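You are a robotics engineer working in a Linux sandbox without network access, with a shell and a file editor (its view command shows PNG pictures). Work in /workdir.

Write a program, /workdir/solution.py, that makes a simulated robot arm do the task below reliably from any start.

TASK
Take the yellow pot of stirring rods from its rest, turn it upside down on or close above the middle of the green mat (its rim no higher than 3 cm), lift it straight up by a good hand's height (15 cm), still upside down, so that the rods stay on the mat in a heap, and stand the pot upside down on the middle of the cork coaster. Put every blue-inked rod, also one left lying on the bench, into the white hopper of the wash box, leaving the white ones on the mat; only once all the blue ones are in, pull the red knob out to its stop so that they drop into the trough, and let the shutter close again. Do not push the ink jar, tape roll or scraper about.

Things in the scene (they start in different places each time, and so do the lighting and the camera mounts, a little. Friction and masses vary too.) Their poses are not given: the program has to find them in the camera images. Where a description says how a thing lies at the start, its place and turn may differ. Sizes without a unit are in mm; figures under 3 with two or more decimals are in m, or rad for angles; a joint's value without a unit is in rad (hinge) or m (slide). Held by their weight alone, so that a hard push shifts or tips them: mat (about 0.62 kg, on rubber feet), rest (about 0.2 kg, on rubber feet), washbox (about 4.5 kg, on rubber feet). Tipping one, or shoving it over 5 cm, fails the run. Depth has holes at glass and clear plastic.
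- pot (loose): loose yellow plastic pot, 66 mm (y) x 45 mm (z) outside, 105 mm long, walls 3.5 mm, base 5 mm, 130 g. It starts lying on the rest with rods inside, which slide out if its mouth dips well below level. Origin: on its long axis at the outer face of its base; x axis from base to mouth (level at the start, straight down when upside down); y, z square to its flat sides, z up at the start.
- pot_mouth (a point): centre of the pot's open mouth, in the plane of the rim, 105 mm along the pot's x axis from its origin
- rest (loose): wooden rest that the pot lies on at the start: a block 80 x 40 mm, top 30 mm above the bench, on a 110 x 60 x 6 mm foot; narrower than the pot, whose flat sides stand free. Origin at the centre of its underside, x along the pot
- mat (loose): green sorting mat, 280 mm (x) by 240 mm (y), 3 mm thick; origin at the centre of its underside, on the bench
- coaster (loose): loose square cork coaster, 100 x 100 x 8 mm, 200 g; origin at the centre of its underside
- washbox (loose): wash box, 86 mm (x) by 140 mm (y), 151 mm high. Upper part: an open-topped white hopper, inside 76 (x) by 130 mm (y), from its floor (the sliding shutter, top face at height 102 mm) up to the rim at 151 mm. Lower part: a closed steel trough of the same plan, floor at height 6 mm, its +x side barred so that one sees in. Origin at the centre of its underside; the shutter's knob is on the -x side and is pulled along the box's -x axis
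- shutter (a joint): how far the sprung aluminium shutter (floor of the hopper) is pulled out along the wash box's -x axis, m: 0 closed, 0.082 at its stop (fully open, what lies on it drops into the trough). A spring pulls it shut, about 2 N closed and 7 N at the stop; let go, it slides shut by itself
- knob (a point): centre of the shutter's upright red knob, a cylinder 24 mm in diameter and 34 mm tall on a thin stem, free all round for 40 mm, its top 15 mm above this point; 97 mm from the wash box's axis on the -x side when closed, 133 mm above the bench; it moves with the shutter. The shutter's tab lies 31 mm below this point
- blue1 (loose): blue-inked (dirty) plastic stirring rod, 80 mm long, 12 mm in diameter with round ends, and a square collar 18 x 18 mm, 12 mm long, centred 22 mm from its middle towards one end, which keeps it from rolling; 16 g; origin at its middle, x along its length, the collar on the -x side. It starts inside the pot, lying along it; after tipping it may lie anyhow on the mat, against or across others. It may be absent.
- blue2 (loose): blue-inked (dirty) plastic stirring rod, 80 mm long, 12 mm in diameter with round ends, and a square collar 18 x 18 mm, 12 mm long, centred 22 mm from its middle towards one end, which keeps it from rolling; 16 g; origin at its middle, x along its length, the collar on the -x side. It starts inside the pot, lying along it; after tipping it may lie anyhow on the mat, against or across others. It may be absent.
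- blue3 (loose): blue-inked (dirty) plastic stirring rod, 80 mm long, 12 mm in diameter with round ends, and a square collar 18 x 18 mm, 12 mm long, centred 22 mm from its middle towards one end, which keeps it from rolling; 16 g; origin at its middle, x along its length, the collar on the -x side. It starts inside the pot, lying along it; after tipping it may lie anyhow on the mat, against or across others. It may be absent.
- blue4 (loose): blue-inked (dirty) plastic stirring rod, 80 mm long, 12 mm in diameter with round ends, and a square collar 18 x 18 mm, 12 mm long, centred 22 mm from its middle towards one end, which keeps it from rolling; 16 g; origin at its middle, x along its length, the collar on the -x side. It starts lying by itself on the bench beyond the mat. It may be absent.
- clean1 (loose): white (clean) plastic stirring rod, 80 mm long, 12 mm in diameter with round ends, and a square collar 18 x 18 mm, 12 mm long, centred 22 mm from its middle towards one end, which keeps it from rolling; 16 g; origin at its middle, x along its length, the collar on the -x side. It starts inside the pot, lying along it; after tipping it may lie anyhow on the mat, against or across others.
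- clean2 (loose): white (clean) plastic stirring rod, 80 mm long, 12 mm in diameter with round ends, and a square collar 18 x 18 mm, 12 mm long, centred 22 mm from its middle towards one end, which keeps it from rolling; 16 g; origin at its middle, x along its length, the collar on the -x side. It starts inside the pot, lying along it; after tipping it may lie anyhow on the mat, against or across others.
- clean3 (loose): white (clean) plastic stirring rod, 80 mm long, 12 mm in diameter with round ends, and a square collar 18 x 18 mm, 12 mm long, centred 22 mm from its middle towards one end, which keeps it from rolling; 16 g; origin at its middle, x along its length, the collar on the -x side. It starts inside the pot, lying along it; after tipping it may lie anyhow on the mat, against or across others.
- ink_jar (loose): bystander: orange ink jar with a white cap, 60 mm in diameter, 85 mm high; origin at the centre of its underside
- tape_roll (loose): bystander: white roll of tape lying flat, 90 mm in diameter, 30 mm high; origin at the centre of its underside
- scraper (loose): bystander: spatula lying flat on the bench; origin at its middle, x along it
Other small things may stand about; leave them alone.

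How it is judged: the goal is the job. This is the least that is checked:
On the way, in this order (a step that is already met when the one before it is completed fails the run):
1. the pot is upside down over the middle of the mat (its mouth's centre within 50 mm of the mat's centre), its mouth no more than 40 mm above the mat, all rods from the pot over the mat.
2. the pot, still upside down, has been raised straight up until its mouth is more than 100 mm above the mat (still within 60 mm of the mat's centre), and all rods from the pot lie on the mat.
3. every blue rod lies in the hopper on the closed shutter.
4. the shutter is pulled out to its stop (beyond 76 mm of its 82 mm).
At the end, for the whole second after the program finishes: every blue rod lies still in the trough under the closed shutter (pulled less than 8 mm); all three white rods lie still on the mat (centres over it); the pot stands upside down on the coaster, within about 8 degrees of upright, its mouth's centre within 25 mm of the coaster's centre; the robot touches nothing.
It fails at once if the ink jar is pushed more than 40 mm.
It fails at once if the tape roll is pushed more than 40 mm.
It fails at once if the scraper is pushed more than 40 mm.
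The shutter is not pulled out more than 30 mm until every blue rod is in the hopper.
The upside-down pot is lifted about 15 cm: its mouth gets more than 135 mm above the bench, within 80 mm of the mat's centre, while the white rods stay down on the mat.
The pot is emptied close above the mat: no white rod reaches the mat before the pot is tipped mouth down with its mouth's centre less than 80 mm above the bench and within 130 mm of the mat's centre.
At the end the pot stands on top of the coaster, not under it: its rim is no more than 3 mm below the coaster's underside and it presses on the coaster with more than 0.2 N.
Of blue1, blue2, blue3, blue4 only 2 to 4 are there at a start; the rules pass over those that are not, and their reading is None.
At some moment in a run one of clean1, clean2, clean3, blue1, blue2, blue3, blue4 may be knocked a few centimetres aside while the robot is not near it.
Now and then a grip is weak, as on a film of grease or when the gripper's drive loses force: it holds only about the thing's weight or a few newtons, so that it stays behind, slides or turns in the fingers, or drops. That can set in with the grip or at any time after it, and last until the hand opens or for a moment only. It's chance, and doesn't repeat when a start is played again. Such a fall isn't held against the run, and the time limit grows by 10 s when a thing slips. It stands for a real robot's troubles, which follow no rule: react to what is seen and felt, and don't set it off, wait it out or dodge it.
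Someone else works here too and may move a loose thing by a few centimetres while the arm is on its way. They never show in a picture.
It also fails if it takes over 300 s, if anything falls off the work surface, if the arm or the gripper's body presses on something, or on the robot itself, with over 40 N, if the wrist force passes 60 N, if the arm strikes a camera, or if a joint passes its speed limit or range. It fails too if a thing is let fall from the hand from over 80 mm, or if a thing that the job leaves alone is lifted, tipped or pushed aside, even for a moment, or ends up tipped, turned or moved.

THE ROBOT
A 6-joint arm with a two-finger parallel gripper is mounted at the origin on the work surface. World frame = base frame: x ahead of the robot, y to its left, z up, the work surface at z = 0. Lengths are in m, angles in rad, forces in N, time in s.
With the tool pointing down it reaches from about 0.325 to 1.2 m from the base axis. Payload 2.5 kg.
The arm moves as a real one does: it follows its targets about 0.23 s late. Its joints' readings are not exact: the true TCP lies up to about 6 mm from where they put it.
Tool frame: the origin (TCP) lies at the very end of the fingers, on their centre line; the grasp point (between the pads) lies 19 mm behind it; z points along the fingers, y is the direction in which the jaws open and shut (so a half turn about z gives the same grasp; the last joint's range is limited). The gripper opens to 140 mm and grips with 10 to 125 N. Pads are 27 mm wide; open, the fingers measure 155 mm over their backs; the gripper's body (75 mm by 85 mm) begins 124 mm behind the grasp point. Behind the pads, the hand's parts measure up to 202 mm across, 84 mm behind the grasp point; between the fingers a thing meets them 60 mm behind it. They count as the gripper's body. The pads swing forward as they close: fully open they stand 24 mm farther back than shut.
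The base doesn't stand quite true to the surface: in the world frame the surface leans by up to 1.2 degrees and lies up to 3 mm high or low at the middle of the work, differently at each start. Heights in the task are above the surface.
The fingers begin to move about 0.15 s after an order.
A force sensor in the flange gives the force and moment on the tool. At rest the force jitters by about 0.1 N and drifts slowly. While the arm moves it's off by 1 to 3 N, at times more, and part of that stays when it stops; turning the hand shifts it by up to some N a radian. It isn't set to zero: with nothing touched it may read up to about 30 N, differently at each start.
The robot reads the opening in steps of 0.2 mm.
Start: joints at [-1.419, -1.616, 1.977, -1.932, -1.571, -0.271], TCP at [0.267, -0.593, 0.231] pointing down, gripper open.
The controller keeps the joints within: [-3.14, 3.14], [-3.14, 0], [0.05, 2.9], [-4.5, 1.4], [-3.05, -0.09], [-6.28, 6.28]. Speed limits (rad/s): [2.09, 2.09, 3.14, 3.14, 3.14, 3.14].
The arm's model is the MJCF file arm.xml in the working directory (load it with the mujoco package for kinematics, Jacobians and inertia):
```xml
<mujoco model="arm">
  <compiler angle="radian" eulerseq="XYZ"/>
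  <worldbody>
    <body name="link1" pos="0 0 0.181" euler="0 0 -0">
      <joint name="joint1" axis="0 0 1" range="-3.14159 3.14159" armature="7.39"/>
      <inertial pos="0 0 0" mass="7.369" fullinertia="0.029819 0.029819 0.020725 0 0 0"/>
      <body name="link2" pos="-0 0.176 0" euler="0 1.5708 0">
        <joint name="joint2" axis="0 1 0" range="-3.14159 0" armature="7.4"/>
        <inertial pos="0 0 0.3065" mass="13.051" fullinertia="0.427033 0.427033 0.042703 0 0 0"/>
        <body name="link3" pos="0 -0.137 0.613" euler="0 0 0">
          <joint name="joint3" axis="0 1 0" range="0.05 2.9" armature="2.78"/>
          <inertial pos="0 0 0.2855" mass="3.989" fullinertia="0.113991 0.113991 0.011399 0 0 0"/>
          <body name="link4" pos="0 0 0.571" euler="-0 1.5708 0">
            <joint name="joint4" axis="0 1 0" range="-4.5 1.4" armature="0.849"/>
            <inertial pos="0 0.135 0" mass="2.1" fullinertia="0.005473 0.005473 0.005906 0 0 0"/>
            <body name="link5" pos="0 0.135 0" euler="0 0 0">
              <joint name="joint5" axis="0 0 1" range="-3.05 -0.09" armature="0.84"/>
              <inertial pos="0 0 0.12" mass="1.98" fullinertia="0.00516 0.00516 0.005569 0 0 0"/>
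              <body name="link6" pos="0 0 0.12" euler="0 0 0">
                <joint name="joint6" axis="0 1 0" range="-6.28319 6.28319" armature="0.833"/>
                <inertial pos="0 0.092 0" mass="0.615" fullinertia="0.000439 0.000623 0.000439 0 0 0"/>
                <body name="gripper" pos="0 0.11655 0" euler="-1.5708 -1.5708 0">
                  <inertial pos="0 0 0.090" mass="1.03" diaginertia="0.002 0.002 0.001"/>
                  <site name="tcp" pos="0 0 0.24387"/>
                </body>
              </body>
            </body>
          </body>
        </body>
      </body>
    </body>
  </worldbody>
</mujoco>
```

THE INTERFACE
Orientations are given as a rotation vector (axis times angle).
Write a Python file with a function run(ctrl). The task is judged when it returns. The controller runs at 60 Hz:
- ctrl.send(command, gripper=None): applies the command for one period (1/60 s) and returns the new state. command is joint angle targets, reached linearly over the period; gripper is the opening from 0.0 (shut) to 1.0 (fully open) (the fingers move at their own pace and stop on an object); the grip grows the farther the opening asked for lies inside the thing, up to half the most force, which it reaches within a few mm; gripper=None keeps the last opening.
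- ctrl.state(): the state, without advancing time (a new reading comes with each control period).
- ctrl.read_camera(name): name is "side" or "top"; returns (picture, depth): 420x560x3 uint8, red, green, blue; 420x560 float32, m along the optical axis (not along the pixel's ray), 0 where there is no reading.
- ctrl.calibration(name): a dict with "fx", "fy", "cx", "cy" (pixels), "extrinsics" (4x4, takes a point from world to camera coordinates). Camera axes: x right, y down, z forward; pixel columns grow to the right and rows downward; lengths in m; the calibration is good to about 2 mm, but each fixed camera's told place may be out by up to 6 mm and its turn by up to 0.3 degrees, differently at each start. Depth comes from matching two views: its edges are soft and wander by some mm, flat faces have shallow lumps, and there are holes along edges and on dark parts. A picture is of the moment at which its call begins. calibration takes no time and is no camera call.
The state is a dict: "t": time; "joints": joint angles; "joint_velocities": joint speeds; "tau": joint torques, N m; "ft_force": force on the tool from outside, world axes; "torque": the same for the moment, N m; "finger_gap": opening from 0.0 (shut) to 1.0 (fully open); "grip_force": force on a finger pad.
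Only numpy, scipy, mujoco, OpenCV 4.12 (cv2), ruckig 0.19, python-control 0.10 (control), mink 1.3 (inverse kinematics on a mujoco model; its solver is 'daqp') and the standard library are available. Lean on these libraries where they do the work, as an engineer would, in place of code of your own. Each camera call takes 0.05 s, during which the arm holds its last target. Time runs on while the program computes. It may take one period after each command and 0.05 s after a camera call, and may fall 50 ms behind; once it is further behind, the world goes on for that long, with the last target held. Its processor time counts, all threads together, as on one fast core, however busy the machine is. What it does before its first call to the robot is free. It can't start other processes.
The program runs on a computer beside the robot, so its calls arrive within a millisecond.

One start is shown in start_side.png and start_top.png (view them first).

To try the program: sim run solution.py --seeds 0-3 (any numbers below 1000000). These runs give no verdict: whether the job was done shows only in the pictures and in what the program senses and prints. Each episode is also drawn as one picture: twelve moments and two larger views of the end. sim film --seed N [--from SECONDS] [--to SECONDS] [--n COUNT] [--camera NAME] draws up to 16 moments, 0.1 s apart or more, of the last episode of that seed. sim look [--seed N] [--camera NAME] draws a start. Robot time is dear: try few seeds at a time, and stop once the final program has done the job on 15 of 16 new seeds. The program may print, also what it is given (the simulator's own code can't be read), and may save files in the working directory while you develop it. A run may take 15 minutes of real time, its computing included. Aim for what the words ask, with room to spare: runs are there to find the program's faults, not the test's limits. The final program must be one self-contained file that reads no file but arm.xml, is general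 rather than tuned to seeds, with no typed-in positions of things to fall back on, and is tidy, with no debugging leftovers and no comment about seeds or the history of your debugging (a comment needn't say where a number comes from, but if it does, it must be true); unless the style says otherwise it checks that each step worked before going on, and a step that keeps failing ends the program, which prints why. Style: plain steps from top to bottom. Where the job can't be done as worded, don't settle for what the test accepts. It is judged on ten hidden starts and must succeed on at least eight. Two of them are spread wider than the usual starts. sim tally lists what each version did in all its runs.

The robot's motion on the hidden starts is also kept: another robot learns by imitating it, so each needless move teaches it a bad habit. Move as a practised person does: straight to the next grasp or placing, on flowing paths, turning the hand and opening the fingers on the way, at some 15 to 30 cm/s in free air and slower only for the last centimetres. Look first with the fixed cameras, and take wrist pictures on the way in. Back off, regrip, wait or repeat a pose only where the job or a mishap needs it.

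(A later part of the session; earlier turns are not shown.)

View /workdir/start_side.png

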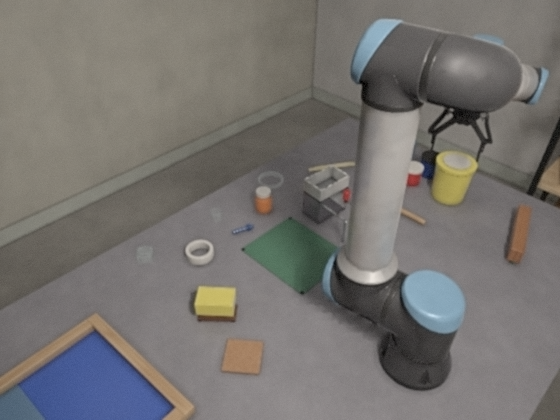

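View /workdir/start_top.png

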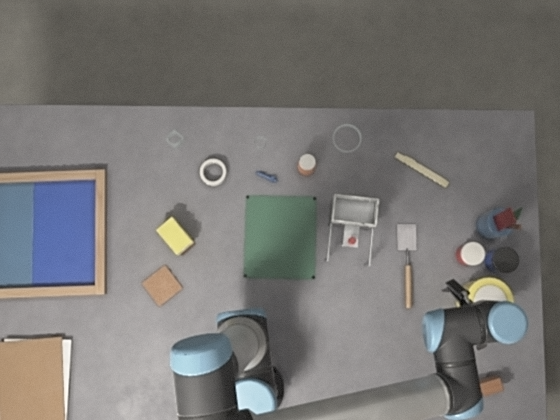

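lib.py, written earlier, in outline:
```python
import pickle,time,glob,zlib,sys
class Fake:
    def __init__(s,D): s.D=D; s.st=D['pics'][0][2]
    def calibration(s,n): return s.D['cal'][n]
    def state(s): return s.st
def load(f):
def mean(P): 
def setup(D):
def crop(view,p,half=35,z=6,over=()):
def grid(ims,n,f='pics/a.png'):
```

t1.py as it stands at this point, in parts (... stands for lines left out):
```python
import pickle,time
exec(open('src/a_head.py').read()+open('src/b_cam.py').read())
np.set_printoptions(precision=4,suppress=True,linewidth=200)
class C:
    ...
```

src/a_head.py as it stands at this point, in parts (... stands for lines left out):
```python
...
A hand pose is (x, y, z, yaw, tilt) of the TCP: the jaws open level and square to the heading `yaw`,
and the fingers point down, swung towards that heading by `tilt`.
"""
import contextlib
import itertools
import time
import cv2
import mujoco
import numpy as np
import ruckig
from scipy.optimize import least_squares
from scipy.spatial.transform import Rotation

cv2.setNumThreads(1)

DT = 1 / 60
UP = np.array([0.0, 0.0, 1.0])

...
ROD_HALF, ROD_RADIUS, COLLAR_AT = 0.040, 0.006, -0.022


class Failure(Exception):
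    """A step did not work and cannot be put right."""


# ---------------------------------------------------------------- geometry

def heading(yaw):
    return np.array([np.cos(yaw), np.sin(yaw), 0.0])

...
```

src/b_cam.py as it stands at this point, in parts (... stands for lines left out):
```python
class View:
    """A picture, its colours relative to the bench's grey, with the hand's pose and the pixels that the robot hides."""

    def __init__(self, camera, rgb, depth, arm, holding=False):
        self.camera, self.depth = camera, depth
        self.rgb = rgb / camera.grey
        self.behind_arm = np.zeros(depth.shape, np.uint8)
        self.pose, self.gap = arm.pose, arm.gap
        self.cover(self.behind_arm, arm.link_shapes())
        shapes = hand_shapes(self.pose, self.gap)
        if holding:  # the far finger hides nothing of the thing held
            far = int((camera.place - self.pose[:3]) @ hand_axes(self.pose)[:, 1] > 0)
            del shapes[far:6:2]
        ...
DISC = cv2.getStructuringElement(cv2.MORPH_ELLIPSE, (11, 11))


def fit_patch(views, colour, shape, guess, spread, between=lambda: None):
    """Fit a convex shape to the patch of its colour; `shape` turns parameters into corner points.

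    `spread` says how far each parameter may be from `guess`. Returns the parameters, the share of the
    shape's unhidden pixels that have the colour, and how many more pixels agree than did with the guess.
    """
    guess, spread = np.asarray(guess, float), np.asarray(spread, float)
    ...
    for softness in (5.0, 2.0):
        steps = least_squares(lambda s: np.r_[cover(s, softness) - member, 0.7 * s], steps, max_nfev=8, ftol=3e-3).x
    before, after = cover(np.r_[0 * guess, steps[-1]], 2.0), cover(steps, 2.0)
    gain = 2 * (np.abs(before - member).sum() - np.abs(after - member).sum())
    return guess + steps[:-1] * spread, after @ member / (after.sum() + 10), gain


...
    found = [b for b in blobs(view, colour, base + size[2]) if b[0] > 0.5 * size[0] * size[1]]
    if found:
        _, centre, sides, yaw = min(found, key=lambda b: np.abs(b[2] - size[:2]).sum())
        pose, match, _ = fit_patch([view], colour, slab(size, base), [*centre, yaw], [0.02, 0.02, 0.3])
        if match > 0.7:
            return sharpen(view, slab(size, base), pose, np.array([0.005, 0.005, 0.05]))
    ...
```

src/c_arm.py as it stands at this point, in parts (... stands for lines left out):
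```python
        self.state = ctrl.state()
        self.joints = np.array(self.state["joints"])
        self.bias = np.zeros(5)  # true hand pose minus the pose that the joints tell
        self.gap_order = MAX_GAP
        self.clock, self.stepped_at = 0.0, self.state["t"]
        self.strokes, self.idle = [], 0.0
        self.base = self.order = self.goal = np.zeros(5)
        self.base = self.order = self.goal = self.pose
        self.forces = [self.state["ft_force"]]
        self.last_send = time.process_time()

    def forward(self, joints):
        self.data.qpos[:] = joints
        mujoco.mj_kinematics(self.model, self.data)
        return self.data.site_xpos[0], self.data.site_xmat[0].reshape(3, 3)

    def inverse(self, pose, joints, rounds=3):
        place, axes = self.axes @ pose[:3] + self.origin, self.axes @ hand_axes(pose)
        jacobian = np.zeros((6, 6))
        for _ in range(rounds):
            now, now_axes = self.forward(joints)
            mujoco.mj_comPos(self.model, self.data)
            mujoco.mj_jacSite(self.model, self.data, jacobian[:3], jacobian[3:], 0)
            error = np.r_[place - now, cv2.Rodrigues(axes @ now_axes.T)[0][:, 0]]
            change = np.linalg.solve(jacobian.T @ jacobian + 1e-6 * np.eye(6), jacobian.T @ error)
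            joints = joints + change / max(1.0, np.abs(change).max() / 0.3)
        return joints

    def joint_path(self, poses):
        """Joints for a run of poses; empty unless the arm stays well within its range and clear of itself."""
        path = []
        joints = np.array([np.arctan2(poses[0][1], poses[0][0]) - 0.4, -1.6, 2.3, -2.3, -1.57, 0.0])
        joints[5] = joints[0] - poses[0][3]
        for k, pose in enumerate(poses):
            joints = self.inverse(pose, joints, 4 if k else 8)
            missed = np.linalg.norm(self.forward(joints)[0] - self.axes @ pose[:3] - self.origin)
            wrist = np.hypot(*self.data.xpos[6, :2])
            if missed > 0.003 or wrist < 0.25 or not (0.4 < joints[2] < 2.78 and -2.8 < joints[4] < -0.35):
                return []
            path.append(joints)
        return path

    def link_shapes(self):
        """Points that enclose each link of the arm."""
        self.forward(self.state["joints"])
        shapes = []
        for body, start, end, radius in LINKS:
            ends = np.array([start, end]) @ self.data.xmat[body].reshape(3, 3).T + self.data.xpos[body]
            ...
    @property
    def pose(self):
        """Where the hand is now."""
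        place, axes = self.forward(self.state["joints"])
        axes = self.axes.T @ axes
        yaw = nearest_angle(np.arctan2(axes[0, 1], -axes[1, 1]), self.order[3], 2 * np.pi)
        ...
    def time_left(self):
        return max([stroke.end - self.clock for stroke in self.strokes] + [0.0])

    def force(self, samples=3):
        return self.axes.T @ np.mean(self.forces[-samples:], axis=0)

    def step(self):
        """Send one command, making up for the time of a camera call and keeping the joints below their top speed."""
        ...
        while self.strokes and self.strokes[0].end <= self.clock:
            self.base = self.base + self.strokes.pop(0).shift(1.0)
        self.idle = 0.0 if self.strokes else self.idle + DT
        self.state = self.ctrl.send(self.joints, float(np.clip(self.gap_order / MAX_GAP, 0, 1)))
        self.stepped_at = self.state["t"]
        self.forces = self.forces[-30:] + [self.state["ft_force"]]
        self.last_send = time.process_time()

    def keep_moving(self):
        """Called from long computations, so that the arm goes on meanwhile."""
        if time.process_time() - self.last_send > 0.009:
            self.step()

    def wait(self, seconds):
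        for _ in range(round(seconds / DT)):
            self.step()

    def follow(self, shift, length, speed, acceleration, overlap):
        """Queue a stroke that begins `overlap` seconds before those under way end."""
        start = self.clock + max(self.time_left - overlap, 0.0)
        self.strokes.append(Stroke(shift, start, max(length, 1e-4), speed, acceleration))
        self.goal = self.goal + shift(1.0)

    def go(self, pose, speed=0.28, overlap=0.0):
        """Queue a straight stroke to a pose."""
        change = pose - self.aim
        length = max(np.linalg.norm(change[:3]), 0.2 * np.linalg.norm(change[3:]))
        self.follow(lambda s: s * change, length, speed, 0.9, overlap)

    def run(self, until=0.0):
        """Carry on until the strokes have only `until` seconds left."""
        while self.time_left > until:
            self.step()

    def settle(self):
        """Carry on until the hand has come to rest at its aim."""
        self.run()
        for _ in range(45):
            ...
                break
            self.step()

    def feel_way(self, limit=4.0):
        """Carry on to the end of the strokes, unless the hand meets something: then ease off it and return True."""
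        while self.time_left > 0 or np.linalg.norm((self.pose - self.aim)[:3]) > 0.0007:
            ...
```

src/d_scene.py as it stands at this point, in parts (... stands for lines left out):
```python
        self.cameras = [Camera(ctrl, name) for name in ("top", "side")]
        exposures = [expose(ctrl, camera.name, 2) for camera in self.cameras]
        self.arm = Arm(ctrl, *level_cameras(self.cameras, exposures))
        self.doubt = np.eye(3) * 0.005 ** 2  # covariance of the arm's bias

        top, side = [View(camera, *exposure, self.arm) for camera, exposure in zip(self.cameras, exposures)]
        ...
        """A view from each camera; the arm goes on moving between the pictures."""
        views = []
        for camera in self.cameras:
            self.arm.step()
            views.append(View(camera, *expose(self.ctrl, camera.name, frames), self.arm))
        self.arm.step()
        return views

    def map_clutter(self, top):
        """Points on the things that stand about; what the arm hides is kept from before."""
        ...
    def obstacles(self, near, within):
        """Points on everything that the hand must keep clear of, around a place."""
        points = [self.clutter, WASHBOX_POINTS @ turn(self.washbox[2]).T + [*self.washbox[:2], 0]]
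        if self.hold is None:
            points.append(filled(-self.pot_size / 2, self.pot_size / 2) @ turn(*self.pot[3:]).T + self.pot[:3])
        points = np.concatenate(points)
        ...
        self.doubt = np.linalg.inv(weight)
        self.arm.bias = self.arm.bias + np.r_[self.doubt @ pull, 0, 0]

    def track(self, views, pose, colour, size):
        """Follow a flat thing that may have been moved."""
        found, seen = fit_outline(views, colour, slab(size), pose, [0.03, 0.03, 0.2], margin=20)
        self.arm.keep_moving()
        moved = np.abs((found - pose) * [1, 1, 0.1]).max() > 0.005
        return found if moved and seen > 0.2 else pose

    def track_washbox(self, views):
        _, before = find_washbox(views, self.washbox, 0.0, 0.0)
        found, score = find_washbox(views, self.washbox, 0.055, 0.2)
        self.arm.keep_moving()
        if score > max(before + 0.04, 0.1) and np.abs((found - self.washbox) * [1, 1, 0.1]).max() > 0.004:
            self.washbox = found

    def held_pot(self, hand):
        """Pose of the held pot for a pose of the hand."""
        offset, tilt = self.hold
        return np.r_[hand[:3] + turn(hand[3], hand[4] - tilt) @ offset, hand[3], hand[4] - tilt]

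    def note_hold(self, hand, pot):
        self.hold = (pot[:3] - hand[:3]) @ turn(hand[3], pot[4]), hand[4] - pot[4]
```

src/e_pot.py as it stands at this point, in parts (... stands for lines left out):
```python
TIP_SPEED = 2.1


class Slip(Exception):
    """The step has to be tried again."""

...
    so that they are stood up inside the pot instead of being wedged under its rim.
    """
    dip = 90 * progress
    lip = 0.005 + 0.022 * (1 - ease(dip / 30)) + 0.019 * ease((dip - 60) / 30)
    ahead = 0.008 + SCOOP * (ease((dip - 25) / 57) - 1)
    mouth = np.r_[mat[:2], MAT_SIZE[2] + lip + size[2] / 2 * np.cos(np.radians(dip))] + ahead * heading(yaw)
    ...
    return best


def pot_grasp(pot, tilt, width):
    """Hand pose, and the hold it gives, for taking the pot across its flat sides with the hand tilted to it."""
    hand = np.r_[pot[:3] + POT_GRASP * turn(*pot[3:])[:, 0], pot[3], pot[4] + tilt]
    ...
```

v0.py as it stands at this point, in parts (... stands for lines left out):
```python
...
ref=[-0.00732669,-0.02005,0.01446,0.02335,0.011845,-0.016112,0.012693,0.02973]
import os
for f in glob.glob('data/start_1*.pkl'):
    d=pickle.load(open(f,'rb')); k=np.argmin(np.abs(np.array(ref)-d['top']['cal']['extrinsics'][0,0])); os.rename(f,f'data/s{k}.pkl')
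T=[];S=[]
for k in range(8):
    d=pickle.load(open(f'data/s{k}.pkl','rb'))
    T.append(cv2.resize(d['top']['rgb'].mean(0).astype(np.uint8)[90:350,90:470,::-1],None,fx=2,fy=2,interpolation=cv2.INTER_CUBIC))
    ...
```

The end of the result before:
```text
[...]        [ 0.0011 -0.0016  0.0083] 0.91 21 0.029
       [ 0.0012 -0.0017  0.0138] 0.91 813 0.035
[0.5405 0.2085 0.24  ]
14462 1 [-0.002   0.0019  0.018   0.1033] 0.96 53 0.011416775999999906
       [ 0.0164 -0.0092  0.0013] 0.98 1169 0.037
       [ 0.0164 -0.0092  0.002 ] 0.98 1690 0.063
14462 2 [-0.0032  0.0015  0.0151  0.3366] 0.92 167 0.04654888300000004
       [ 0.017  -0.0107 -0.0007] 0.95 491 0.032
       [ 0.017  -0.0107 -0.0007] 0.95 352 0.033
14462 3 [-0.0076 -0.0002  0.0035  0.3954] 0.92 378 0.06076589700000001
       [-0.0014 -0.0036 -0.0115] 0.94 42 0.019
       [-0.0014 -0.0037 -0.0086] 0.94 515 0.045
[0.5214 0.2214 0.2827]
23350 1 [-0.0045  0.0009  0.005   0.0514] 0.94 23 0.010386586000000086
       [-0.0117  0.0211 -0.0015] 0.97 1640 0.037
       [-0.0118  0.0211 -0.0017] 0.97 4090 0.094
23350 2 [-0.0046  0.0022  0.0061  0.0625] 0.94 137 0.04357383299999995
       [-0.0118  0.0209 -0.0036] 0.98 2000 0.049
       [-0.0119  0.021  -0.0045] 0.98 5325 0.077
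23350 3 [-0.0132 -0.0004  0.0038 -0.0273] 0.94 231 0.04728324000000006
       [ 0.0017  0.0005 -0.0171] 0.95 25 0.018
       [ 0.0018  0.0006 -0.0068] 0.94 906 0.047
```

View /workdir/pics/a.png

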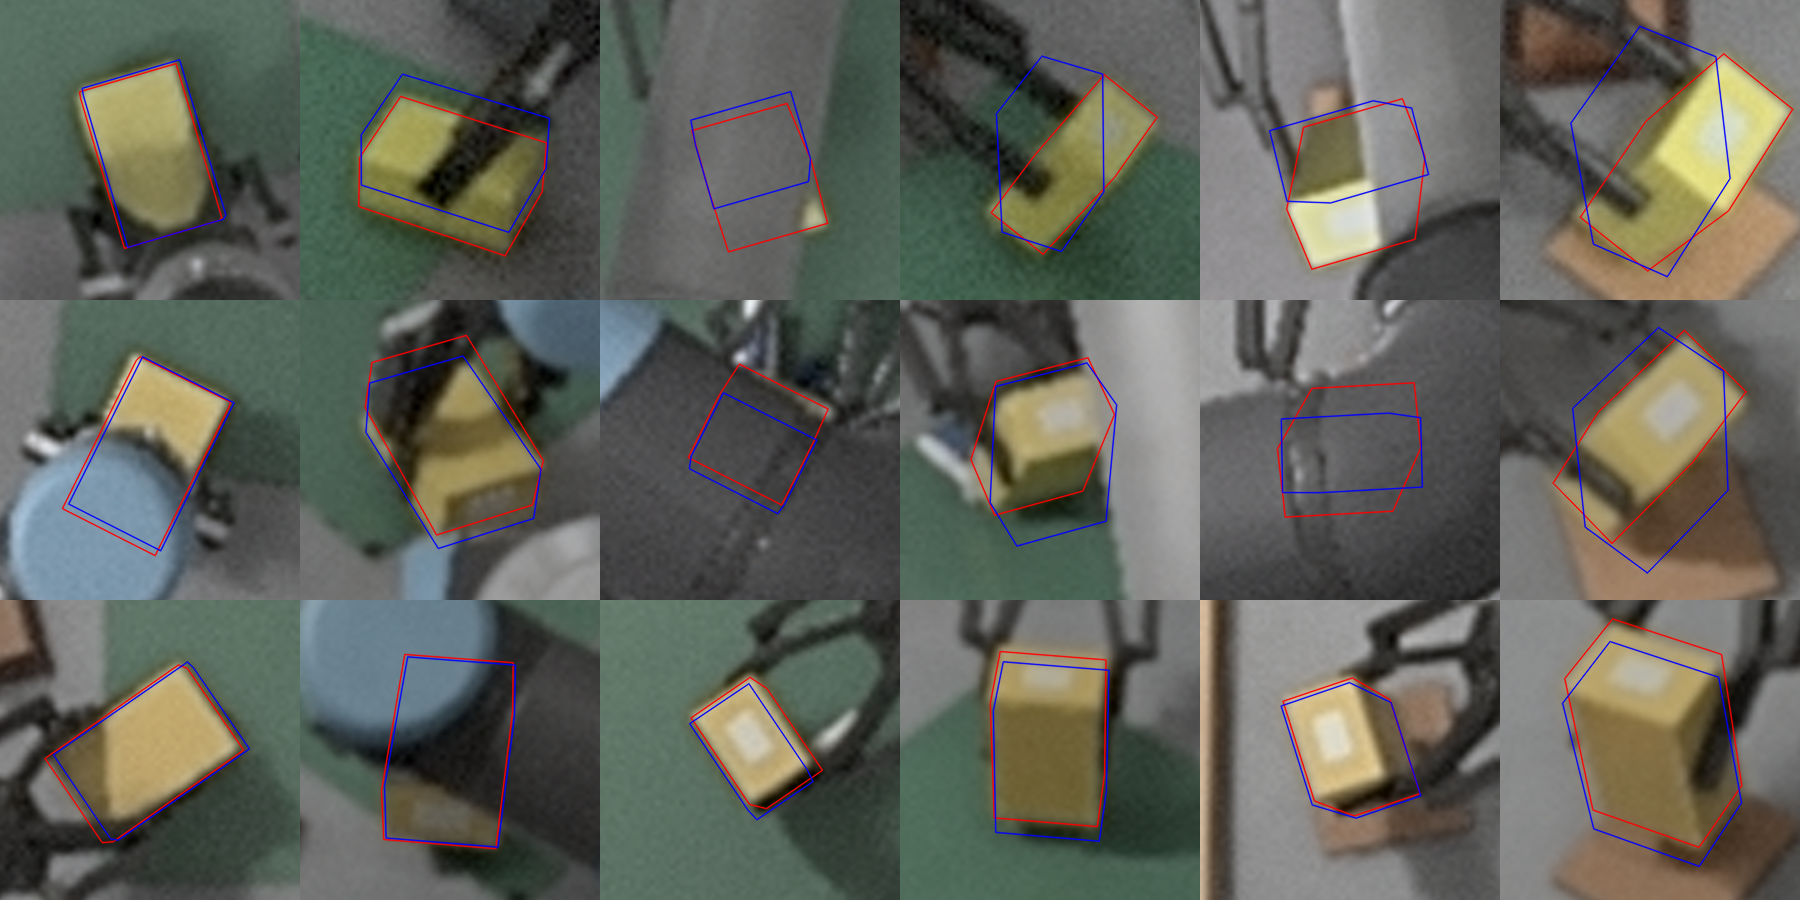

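```bash
cd /workdir; python - <<'E'
s=open('src/a_head.py').read()
s=s.replace('''class Failure(Exception):
    """A step did not work and cannot be put right."""
''','''class Failure(Exception):
    """A step did not work and cannot be put right."""


class Slip(Exception):
    """The thing is no longer held as it should be."""
''').replace("import ruckig\n","import ruckig\nfrom scipy.ndimage import gaussian_filter1d\n")
open('src/a_head.py','w').write(s)

s=open('src/b_cam.py').read()
s=s.replace('''def fit_patch(views''','''Fit = collections.namedtuple("Fit", "pose match agreement gain")


def fit_patch(views''')
s=s.replace('''Returns the parameters, the share of the
    shape's unhidden pixels that have the colour, and how many more pixels agree than did with the guess.''','''Returns the parameters, the share of the shape's
    unhidden pixels that have the colour, their number less that of the others, and its gain over the guess.''')
s=s.replace('''    gain = 2 * (np.abs(before - member).sum() - np.abs(after - member).sum())
    return guess + steps[:-1] * spread, after @ member / (after.sum() + 10), gain''','''    votes = 2 * (2 * member - 1)  # only every second pixel was used
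    return Fit(guess + steps[:-1] * spread, after @ member / (after.sum() + 10), after @ votes, (after - before) @ votes)''')
s=s.replace("pose, match, _ = fit_patch","pose, match, *_ = fit_patch")
open('src/b_cam.py','w').write(s)
s=open('src/a_head.py').read().replace('import contextlib','import collections\nimport contextlib'); open('src/a_head.py','w').write(s)

s=open('src/c_arm.py').read()
s=s.replace('''        self.state = self.ctrl.send(self.joints, float(np.clip(self.gap_order / MAX_GAP, 0, 1)))
''','''        self.send(joints)

    def send(self, joints):
        self.state = self.ctrl.send(joints, float(np.clip(self.gap_order / MAX_GAP, 0, 1)))
''').replace('''        self.last_send = time.process_time()

    def keep_moving''','''        self.last_send = time.process_time()
        self.slack = self.slack + DT if self.holding and self.state["grip_force"] < 0.3 else 0.0
        if self.slack > 0.15:
            self.holding = False
            self.stop()
            raise Slip("it slid out of the fingers")

    def stop(self):
        self.strokes, self.base, self.goal = [], self.order, self.order

    def swing(self, path, length, speed, acceleration):
        """Run a fast curved path from rest to rest; `path` turns progress (0 to 1) into a hand pose."""
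        stroke = Stroke(path, 0.0, length, speed, acceleration)
        poses = [stroke.at(t) - self.bias for t in np.arange(0, stroke.end + DT, DT)]
        route = [self.inverse(self.goal, self.joints)]
        for pose in poses:
            route.append(self.inverse(pose, route[-1], 2))
            self.keep_moving()
        self.run()
        haste = np.maximum((np.abs(np.diff(route, axis=0)) / (DT * JOINT_SPEEDS)).max(1) / 0.86, 1.0)
        arrival = np.r_[0, np.cumsum(gaussian_filter1d(haste, 2))]
        ticks = np.arange(-6, arrival[-1] + 7)
        route = np.array([np.interp(ticks, arrival, joint) for joint in np.transpose(route)]).T
        # The joints' lag smears a movement in time and so cuts its curves; sharpening it beforehand undoes that.
        smeared = gaussian_filter1d(route, 2.5, axis=0, mode="nearest")
        for self.joints in route + (route - smeared) * (LAG_SPREAD / (2.5 * DT)) ** 2:
            self.order = poses[np.searchsorted(arrival[1:-1], 0)]
            self.send(self.joints)
        self.base = self.order = self.goal = poses[-1]

    def keep_moving''')
s=s.replace('''        for self.joints in route + (route - smeared) * (LAG_SPREAD / (2.5 * DT)) ** 2:
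            self.order = poses[np.searchsorted(arrival[1:-1], 0)]
            self.send(self.joints)
''','''        for tick, joints in zip(ticks, route + (route - smeared) * (LAG_SPREAD / (2.5 * DT)) ** 2):
            self.joints, self.order = joints, poses[np.searchsorted(arrival[1:-1], tick)]
            self.send(joints)
''')
s=s.replace("BALL = ","LAG_SPREAD = 0.13  # s, standard deviation of the joints' response to an impulse\nBALL = ")
s=s.replace("        self.gap_order = MAX_GAP\n","        self.gap_order = MAX_GAP\n        self.holding, self.slack = False, 0.0\n")
s=s.replace('''    def link_shapes(self):''','''    def link_shapes(self, joints):''').replace('''        self.forward(self.state["joints"])
        shapes = []''','''        self.forward(joints)
        shapes = []''')
a=s.index('    def feel_way(')
s=s[:a]+'''    def feel_way(self, limit=4.5):
        """Carry on to the end of the strokes, unless the hand meets something: then ease off it and return True."""
        self.forces = self.forces[-1:]
        while np.linalg.norm(self.forces[-1] - np.median(self.forces[-20:], axis=0)) < limit:
            if self.idle > 0.6 or (not self.strokes and np.linalg.norm((self.pose - self.aim)[:3]) < 0.0007):
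                return False
            self.step()
        here = self.pose - self.bias
        back = (here - self.order) / max(np.linalg.norm((here - self.order)[:3]), 1e-3)
        self.stop()
        self.base = self.goal = here + 0.005 * back
        self.wait(0.07)
        self.base = self.goal = here + 0.001 * back
        self.wait(0.15)
        return True

    def grip(self, opening):
        """Order an opening and wait until the fingers have stopped; returns whether they hold something."""
        self.holding = False
        self.gap_order = opening
        self.wait(0.2)
        for _ in range(30):
            before = self.gap
            self.wait(0.035)
            if abs(self.gap - before) < 0.0003:
                break
        self.holding = self.state["grip_force"] > 1.0
        return self.holding
'''
s=s.replace('''    def force(self, samples=3):
        return self.axes.T @ np.mean(self.forces[-samples:], axis=0)
''','''    def force(self):
        return self.axes.T @ np.mean(self.forces[-5:], axis=0)
''')
s=s.replace("        self.goal = self.goal + shift(1.0)\n","        self.goal, self.idle = self.goal + shift(1.0), 0.0\n")
open('src/c_arm.py','w').write(s)
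s=open('src/b_cam.py').read().replace("arm.link_shapes()",'arm.link_shapes(arm.state["joints"])').replace("arm, holding=False):","arm):").replace("        if holding:","        if arm.holding:"); open('src/b_cam.py','w').write(s)

s=open('src/d_scene.py').read()
a=s.index("    def track(self"); b=s.index("    def track_washbox")
s=s[:a]+'''    def track(self, views, pose, colour, size):
        """Follow a flat thing that may have been moved."""
        for view in views:
            view.cover(view.hidden, [pot_shape(self.pot, self.pot_size + 0.01)])
        fit = fit_patch(views, colour, slab(size), pose, [0.02, 0.02, 0.1], self.arm.keep_moving)
        moved = np.abs((fit.pose - pose) * [1, 1, 0.1]).max() > 0.005
        return fit.pose if moved and fit.match > 0.8 and fit.gain > 80 else pose

    def travel(self, goal, width=0.09, spare=0.035):
        """Queue a flowing way to a pose: up, across above everything in between, and down."""
        arm = self.arm
        start = arm.aim
        height = max(self.tallest(start, goal, width) + spare, start[2], goal[2])
        if height > start[2] + 0.002:
            arm.go(np.r_[start[:2], height, start[3:]], overlap=0.25)
        near_start, near_goal = (self.tallest(end, end, width + 0.07) + spare > end[2] for end in (start, goal))
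        arm.go(np.r_[goal[:2], height, goal[3:]], overlap=0.3 if near_start else 0.55)
        if height > goal[2] + 0.002:
            arm.go(goal, overlap=0.3 if near_goal else 0.65)

    def in_sight(self, points, joints):
        """Whether the top camera would see these points past the arm."""
        camera = self.cameras[0]
        pixels = camera.project(points)
        return all(outside_by(pixels, camera.project(shape)).min() > 0 for shape in self.arm.link_shapes(joints))

    def step_aside(self, points):
        """Unless the top camera sees these points past the arm, take the upright hand the least way that lets it."""
        arm = self.arm
        if self.in_sight(points, arm.inverse(arm.goal, arm.joints, 8)):
            return
        for distance, direction in itertools.product(np.arange(0.06, 0.5, 0.04), (-1.57, 1.57, -2.2, 2.2)):
            pose = np.r_[arm.aim[:2] + distance * heading(direction)[:2], max(arm.aim[2], 0.19), arm.aim[3], 0]
            path = arm.joint_path([pose])
            arm.keep_moving()
            if path and self.in_sight(points, path[0]):
                return self.travel(pose)

'''+s[b:]
a=s.index("    def note_hold")
s=s[:a].rstrip()+"\n"
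s=s.replace('''        self.arm.step()
        return views''','''        self.arm.step()
        if self.hold:
            self.pot = self.held_pot(views[1].pose)
        return views''').replace("if self.hold is None:","if not self.hold:")
s=s.replace("self.doubt = np.eye(3) * 0.005 ** 2","self.doubt = np.diag([0.005, 0.005, 0.004]) ** 2")
open('src/d_scene.py','w').write(s)

s=open('src/e_pot.py').read()
a=s.index('class Slip'); b=s.index('def ease(')
s=s[:a]+s[b:]
s=s.replace("lip = 0.005 + 0.022 * (1 - ease(dip / 30)) + 0.019","lip = 0.0055 + 0.022 * (1 - ease(dip / 30)) + 0.019")
a=s.index('def pot_grasp(')
s=s[:a]+'''def pot_grasp(pot, size, tilt):
    """Hand pose, and the hold it gives, for taking the pot across two flat sides with the hand tilted to it."""
    hand = np.r_[pot[:3] + POT_GRASP * turn(*pot[3:])[:, 0], pot[3], pot[4] + tilt]
    hand = along_fingers(hand, GRASP_BACK - 0.005 + tip_setback(size[1]))
    lowest = hand_shapes(hand, size[1])[0][:, 2].min()
    hand = raised(hand, max(0.0, 0.012 - lowest))
    return hand, ((pot[:3] - hand[:3]) @ turn(*pot[3:]), tilt)


def choose_pot_tilt(scene, full):
    """The hand turns a quarter turn with the pot; leaning it beforehand shares that out on both sides of upright."""
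    lying = abs(scene.pot[4]) < 0.8
    tilts = [35, 28, 21, 14, 7] if lying else [90, 60, 120] if scene.pot[4] < 0 else [-55, -70, -85]
    obstacles, best = scene.obstacles(scene.pot, 0.4), (-np.inf, None)
    obstacles = obstacles[np.linalg.norm(obstacles[:, :2] - scene.pot[:2], axis=1) > 0.075][::2]
    for rank, tilt in enumerate(np.radians(tilts)):
        hand, hold = pot_grasp(scene.pot, scene.pot_size, tilt)
        if best[0] < 0.04 - 0.004 * rank and scene.arm.joint_path([raised(hand, 0.08), hand]):
            merit = clearance(obstacles, hand_axes(hand), hand[:3], hand_boxes(POT_OPENING)) + 0.02
            merit = min(merit, plan_tipping(scene, hold, hand)[0] if full and lying else 0.04)
            best = max(best, (merit - 0.004 * rank, tilt), key=lambda b: b[0])
    if best[1] is None:
        raise Failure("the pot is out of the arm's reach")
    return best[1]


def fit_pot(scene, views, pose, size, spread):
    return fit_patch(views, yellow, lambda p: pot_shape(p, size), pose, spread, scene.arm.keep_moving)


def shows_label(views, pot, end):
    """Whether the end of the pot (-1 base, 1 mouth) has the base's white label: 1 yes, -1 no, 0 not to be seen."""
    normal = end * turn(*pot[3:])[:, 0]
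    centre = pot[:3] + POT_SIZE[0] / 2 * normal
    for view in views[::-1]:
        sight, pixel = view.camera.place - centre, view.camera.project(centre)
        if normal @ sight > 0.3 * np.linalg.norm(sight) and view.shows(pixel):
            colours = view.sample(pixel + np.dstack(np.mgrid[-2:3, -2:3])).reshape(-1, 3)
            return 1 if (colours[:, 2] / colours[:, 0]).max() > 0.78 else -1
    return 0


def find_pot(scene, full):
    """Find the pot after a mishap, on whichever of its faces it has come to lie."""
    scene.step_aside(scene.pot[:3] + corners([0.16, 0.16, 0]))
    scene.arm.settle()
    views = scene.look(2)
    patches = [b for view in views for b in blobs(view, yellow, 0.05) if 0.03 < b[2][1] and b[2][0] < 0.19]
    if not patches:
        raise Failure("the pot is not to be seen")
    _, centre, _, yaw = min(patches, key=lambda b: np.linalg.norm(b[1] - scene.pot[:2]))
    yaw, on_edge = nearest_angle(yaw, scene.pot[3]), POT_SIZE[[0, 2, 1]]
    ways = [(POT_SIZE, 0.027, yaw, 0), (POT_SIZE, REST_TOP + 0.0225, yaw, 0), (on_edge, 0.037, yaw, 0)]
    ways += [(POT_SIZE, 0.056, yaw + change, -np.pi / 2) for change in (0, np.pi / 2)]
    fits = [fit_pot(scene, views, np.r_[centre, way[1:]], way[0], [0.02, 0.02, 0.003, 0.5, 0.05]) for way in ways]
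    fit, (size, *_) = max(zip(fits, ways), key=lambda f: f[0].agreement)
    pot = fit.pose
    if abs(pot[4]) > 0.8:
        pot[3] = nearest_angle(pot[3], np.arctan2(pot[1], pot[0]))
        pot[4] = -np.pi / 2 if shows_label(views, np.r_[pot[:4], -np.pi / 2], -1) >= 0 else np.pi / 2
    elif not full and shows_label(views, pot, -1) < shows_label(views, pot, 1):
        pot[3:] = nearest_angle(pot[3] + np.pi, 0, 2 * np.pi), -pot[4]
    scene.pot, scene.pot_size = pot, size


def check_hold(scene, views):
    """Make sure that the pot is still in the hand, and take note if it has slid or turned a little."""
    hand, expected = views[1].pose, scene.pot

    def shifted(p):
        return np.r_[expected[:3] + turn(*expected[3:]) @ p[:3], expected[3], expected[4] + p[3]]

    fit = fit_patch(views, yellow, lambda p: pot_shape(shifted(p), scene.pot_size), np.zeros(4),
                    [0.006, 0.0015, 0.006, 0.15], scene.arm.keep_moving)
    log('hold', scene.arm.state['t'], fit, scene.arm.state['grip_force'])
    slid = np.linalg.norm(fit.pose[:3])
    if slid > 0.024 or (fit.match < 0.6 and abs(fit.agreement) > 100):
        raise Slip("the pot is sliding out of the fingers")
    if fit.gain > 90 and (slid > 0.007 or abs(fit.pose[3]) > 0.1):
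        scene.pot = shifted(fit.pose)
        scene.hold = (scene.pot[:3] - hand[:3]) @ turn(*scene.pot[3:]), hand[4] - scene.pot[4]
        print(f"the pot has slid {1000 * slid:.0f} mm and turned {np.degrees(fit.pose[3]):.0f} degrees in the fingers")


def take_pot(scene, full):
    arm = scene.arm
    arm.gap_order = POT_OPENING
    top = pot_shape(scene.pot, scene.pot_size)[:, 2].max()
    height = max(scene.tallest(arm.aim, scene.pot, 0.13) + 0.04, top + 0.05)
    far = np.linalg.norm(arm.aim[:2] - scene.pot[:2]) > 0.15
    if far:  # get going while the grasp is being chosen
        arm.go(raised(arm.aim, max(0.0, height - arm.aim[2])))
        arm.go(np.r_[scene.pot[:2], height, scene.pot[3], 0], overlap=0.3)
    tilt = choose_pot_tilt(scene, full)
    hand, _ = pot_grasp(scene.pot, scene.pot_size, tilt)
    hover = np.r_[hand[:2], top + 0.025, hand[3:]]
    if far:
        arm.go(hover, overlap=1.1)
        arm.run(0.35)
        scene.calibrate(scene.look(), 0.0)
    else:
        scene.travel(hover)
    arm.run()

    views = scene.look()
    scene.calibrate(views, 0.0005)
    fit = fit_pot(scene, views, scene.pot, scene.pot_size, [0.02, 0.02, 0.0005, 0.2, 0.002])
    log('pot', np.degrees(tilt), fit.pose - scene.pot, fit[1:], 'bias', arm.bias, np.sqrt(np.diag(scene.doubt)))
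    if fit.match < 0.7:
        raise Slip("the pot is not where it was")
    if np.abs((fit.pose - scene.pot) * [1, 1, 0, 0.08, 0]).max() > 0.007:
        scene.pot = fit.pose
    hand, hold = pot_grasp(scene.pot, scene.pot_size, tilt)
    arm.go(np.r_[hand[:2], arm.aim[2], hand[3:]])
    arm.go(hand, 0.15, overlap=0.3)
    arm.settle()
    # A light grip lets the pot give way if a rod gets under its rim.
    if not arm.grip(scene.pot_size[1] - 0.002) or arm.gap > scene.pot_size[1] + 0.008:
        raise Slip("the fingers did not close on the pot's sides")
    scene.hold = hold


def let_go_of_pot(scene):
    arm = scene.arm
    if scene.hold and arm.holding:
        scene.pot = scene.held_pot(arm.pose)
    scene.hold = None
    arm.grip(scene.pot_size[1] + 0.03)
    arm.go(along_fingers(arm.aim, -0.05), 0.2)


def tip_pot(scene):
    """Carry the pot level from its rest and turn it upside down close above the mat."""
    arm = scene.arm
    start = arm.aim
    arm.go(raised(start, 0.035), 0.15)
    merit, yaw = plan_tipping(scene, scene.hold, start)
    if yaw is None:
        raise Failure("the mat is out of the arm's reach")
    log('tip', merit, np.degrees(yaw), scene.mat)

    def path(progress):
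        return tipping(scene.hold, scene.pot_size, scene.mat, yaw, progress)

    level = path(0)
    height = max(arm.aim[2], level[2] + scene.tallest(start, level, 0.08) - 0.01)
    arm.go(raised(arm.aim, height - arm.aim[2]), overlap=0.4)
    arm.run(0.05)
    arm.go(np.r_[level[:2], height, level[3:]], 0.25, overlap=0.05)
    check_hold(scene, scene.look())
    arm.go(path(0), 0.15, overlap=0.6)
    arm.run()
    views = scene.look()
    check_hold(scene, views)
    scene.mat = scene.track(views, scene.mat, green, MAT_SIZE)
    if np.abs(path(0) - arm.aim).max() > 1e-4:
        arm.go(path(0), 0.15)
    log('tipping at', arm.state['t'], scene.mat)
    arm.swing(path, np.pi / 2, TIP_SPEED, 7.0)
    arm.wait(0.2)
    check_hold(scene, scene.look())

    if abs(scene.held_pot(arm.aim)[4] + np.pi / 2) > 0.12:  # it gave way: turn on clear of the rods, and come down again
        upright = hand_for(scene.hold, scene.pot_size, np.r_[scene.mat[:2], 0.028], yaw, steepest(scene.hold))
        arm.go(raised(arm.aim, 0.02), 0.1)
        arm.go(raised(upright, 0.02), 0.12, overlap=0.15)
        arm.settle()
        arm.go(upright, 0.015)
        arm.feel_way(8.0)


def steepest(hold):
    """The pot's pitch nearest to mouth down that keeps the hand from pointing upward."""
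    return max(-np.pi / 2, -1.55 - hold[1])


def empty_pot(scene):
    """Tip the pot over the mat and lift it straight up off the rods."""
    for _ in range(4):
        try:
            take_pot(scene, full=True)
            if abs(scene.pot[4]) < 0.8:
                tip_pot(scene)
            scene.arm.go(raised(scene.arm.aim, 0.15), 0.12)
            scene.arm.run(0.15)
            return
        except Slip as why:
            print(f"{why}; taking the pot again")
            back_off_pot(scene, full=True)
    raise Failure("the pot could not be emptied")


def back_off_pot(scene, full):
    let_go_of_pot(scene)
    scene.arm.go(raised(scene.arm.aim, 0.05), overlap=0.3)
    find_pot(scene, full)


def set_pot_down(scene):
    """Set the held pot on the coaster: mouth down, or on its side if the hand cannot turn it that far."""
    arm = scene.arm
    pitch = steepest(scene.hold) if steepest(scene.hold) < -1.4 else 0.0

    def over_coaster(yaw, above):
        pot = np.r_[scene.coaster[:2], 0, yaw, pitch]
        pot[2] = COASTER_SIZE[2] + above - pot_shape(pot, scene.pot_size)[:, 2].min()
        return np.r_[pot[:3] - turn(yaw, pitch) @ scene.hold[0], yaw, pitch + scene.hold[1]]

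    obstacles, best = scene.obstacles(scene.coaster, 0.42)[::2], (-np.inf, None)
    outward = nearest_angle(np.arctan2(*scene.coaster[1::-1]), arm.aim[3], 2 * np.pi)
    costs = {yaw: 0.004 * abs(yaw - arm.aim[3]) + 0.008 * max(abs(yaw - outward) - 0.6, 0)
             for yaw in arm.aim[3] + np.radians(np.arange(-225, 226, 15))}
    for yaw in sorted(costs, key=costs.get):
        down = over_coaster(yaw, 0)
        poses = [raised(down, 0.1), down, along_fingers(down, -0.05)]
        if best[0] < 0.03 - costs[yaw] and arm.joint_path(poses):
            room = min(room_for(scene, obstacles, scene.hold, poses, POT_OPENING), 0.03)
            best = max(best, (room - costs[yaw], yaw), key=lambda b: b[0])
    merit, yaw = best
    log('stand', merit, np.degrees(yaw))
    if yaw is None:
        raise Failure("the coaster is out of the arm's reach")

    hover = over_coaster(yaw, 0.035)
    height = max(arm.aim[2], hover[2] + scene.tallest(arm.aim, hover, 0.1) + 0.02)
    arm.go(raised(arm.aim, height - arm.aim[2]), 0.15, overlap=0.1)
    arm.go(np.r_[hover[:2], height, hover[3:]], overlap=0.15)
    arm.go(hover, 0.22, overlap=0.7)
    arm.run()
    views = scene.look()
    check_hold(scene, views)
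    scene.coaster = scene.track(views, scene.coaster, cork, COASTER_SIZE)
    pitch = pitch and steepest(scene.hold)
    arm.go(over_coaster(yaw, 0.035))
    arm.go(over_coaster(yaw, 0.008), 0.1, overlap=0.2)
    arm.run(0.1)
    arm.go(over_coaster(yaw, -0.018), 0.014, overlap=0.1)
    touched = arm.feel_way()
    log('stood', touched, arm.pose[2] - over_coaster(yaw, 0)[2])
    let_go_of_pot(scene)


def pot_stands(scene, views):
    """Whether the pot is seen standing mouth down on the middle of the coaster."""
    fit = fit_pot(scene, views, scene.pot, scene.pot_size, [0.01, 0.01, 0.002, 0.1, 0.02])
    log('stands', fit, fit.pose[:2] - scene.coaster[:2], shows_label(views, fit.pose, -1))
    scene.pot = fit.pose
    return (fit.match > 0.8 and fit.pose[4] < -1.3 and shows_label(views, fit.pose, -1) >= 0
            and np.linalg.norm(fit.pose[:2] - scene.coaster[:2]) < 0.018)


def stand_pot(scene):
    """Stand the empty pot upside down on the coaster."""
    for _ in range(5):
        try:
            if not scene.hold:
                take_pot(scene, full=False)
            set_pot_down(scene)
            scene.arm.go(raised(scene.arm.aim, 0.05), overlap=0.3)
            scene.arm.run(0.3)
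            if pot_stands(scene, scene.look()):
                return
            print("the pot does not stand on the coaster; taking it again")
            find_pot(scene, full=False)
        except Slip as why:
            print(f"{why}; taking the pot again")
            back_off_pot(scene, full=False)
    raise Failure("the pot could not be stood on the coaster")
'''
open('src/e_pot.py','w').write(s)
s=open('src/a_head.py').read().replace("DT = 1 / 60","log = print\nDT = 1 / 60"); open('src/a_head.py','w').write(s)
E
cat > src/x2.py <<'E'

def job(ctrl):
    sc=Scene(ctrl); arm=sc.arm
    def snap(tag,n=1):
        ctrl.tag=tag; v=sc.look(n); ctrl.notes.append((tag,arm.state['t'],arm.pose,arm.gap,arm.bias,sc.mat,sc.washbox)); ctrl.tag=''; return v
    empty_pot(sc); stand_pot(sc)
    ctrl.keep=True; snap('heap',3); ctrl.keep=False
    sc.travel(np.r_[sc.washbox[:2],.19,sc.washbox[2]+np.pi/2,0]); arm.gap_order=.03; arm.settle(); ctrl.keep=True; v=snap('away',3)
    print(find_washbox(v,sc.washbox,.055,.2),sc.washbox)
def run(ctrl):
    np.set_printoptions(precision=4,suppress=True,linewidth=200,legacy='1.25')
    r=Rec(ctrl)
    try: job(r)
    finally: r.save('x4')
E
cat > t11.py <<'E'
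from lib import *
from scipy.signal import lsim
class F2:
    def __init__(s,S): s.S=S; s.t=0; s.Q=[]; s.st=dict(S['s'])
    def calibration(s,n): return s.S[n]['cal']
    def state(s): return s.st
    def read_camera(s,n): s.t+=1; return s.S[n]['rgb'][s.t%4],s.S[n]['d'][s.t%4]
    def send(s,q,g): s.Q.append(q); s.st=dict(s.st,joints=q,t=s.st['t']+DT); return s.st
for k in range(8):
    c=F2(pickle.load(open(f'data/s{k}.pkl','rb'))); sc=Scene(c); arm=sc.arm
    tilt=choose_pot_tilt(sc,True); hand,hold=pot_grasp(sc.pot,POT_SIZE,tilt); m,y=plan_tipping(sc,hold,hand); sc.hold=hold
    path=lambda s:tipping(hold,POT_SIZE,sc.mat,y,s); arm.go(path(0)); arm.run(); c.Q=[]; arm.swing(path,np.pi/2,2.1,7.); arm.wait(.5); Q=np.array(c.Q)
    t=np.arange(len(Q))*DT; Y=np.array([lsim(([1],[.0855**2,2*1.04*.0855,1]),Q[:,j]-Q[0,j],t)[1] for j in range(6)]).T+Q[0]; o=[]
    for q in Y:
        arm.state=dict(joints=q); p=sc.held_pot(arm.pose); o.append([-np.degrees(p[4]),pot_shape(p,POT_SIZE)[:,2].min()*1000-3])
    o=np.array(o); a=np.maximum.accumulate(o[:,0])
    print(k,np.degrees([tilt,hand[3],y]).round(),round(m,3),len(Q)/60,'v',(np.abs(np.diff(Y,axis=0))/DT/JOINT_SPEEDS).max().round(2),(np.abs(np.diff(Q,axis=0))/DT/JOINT_SPEEDS).max().round(2),'lip',np.interp([5,15,25,35,45,55,65,75,85],a,o[:,1]).round(1),'t15-50',np.diff(np.interp([15,50],a,t)).round(2),o[:,0].max().round(1),o[:,0].min().round(1))
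E
python t11.py
```

```text
0 [35. 57. 57.] 0.034 2.0 v 0.91 1.16 lip [28.5 14.7  7.1  5.1  4.1  4.   8.6 15.4 21.5] t15-50 [0.35] 90.0 -1.0
1 [28. 45. 25.] 0.037 1.9333333333333333 v 0.81 1.05 lip [28.2 14.7  7.6  5.2  3.8  3.9  8.7 15.5 21.5] t15-50 [0.3] 90.0 -0.9
2 [  7.  14. -26.] 0.029 1.95 v 0.91 1.07 lip [25.6 13.2  7.4  5.9  5.1  5.5 10.5 17.1 22.4] t15-50 [0.31] 90.0 -0.9
3 [ 35.  16. -54.] 0.03 1.9333333333333333 v 0.79 0.97 lip [29.9 16.8  8.7  4.5  1.9  1.9  7.  14.5 21.1] t15-50 [0.3] 90.0 -0.9
4 [ 7. 31. 31.] 0.018 1.95 v 0.89 1.13 lip [26.9 14.1  7.7  6.   5.1  5.3  9.9 16.4 22.1] t15-50 [0.31] 90.0 -0.9
5 [ 28.  27. -43.] 0.028 1.9333333333333333 v 0.84 1.11 lip [29.6 16.1  7.8  3.9  1.8  2.4  8.  15.4 21.7] t15-50 [0.3] 90.0 -0.9
6 [ 35.  31. -49.] 0.029 1.95 v 0.86 1.05 lip [29.7 16.5  8.5  4.4  1.9  2.   7.4 14.8 21.3] t15-50 [0.3] 90.0 -0.9
7 [  7.  49. -11.] 0.031 1.95 v 0.9 1.03 lip [25.9 13.2  7.2  5.7  4.8  5.4 10.3 17.  22.4] t15-50 [0.31] 90.0 -0.9
```

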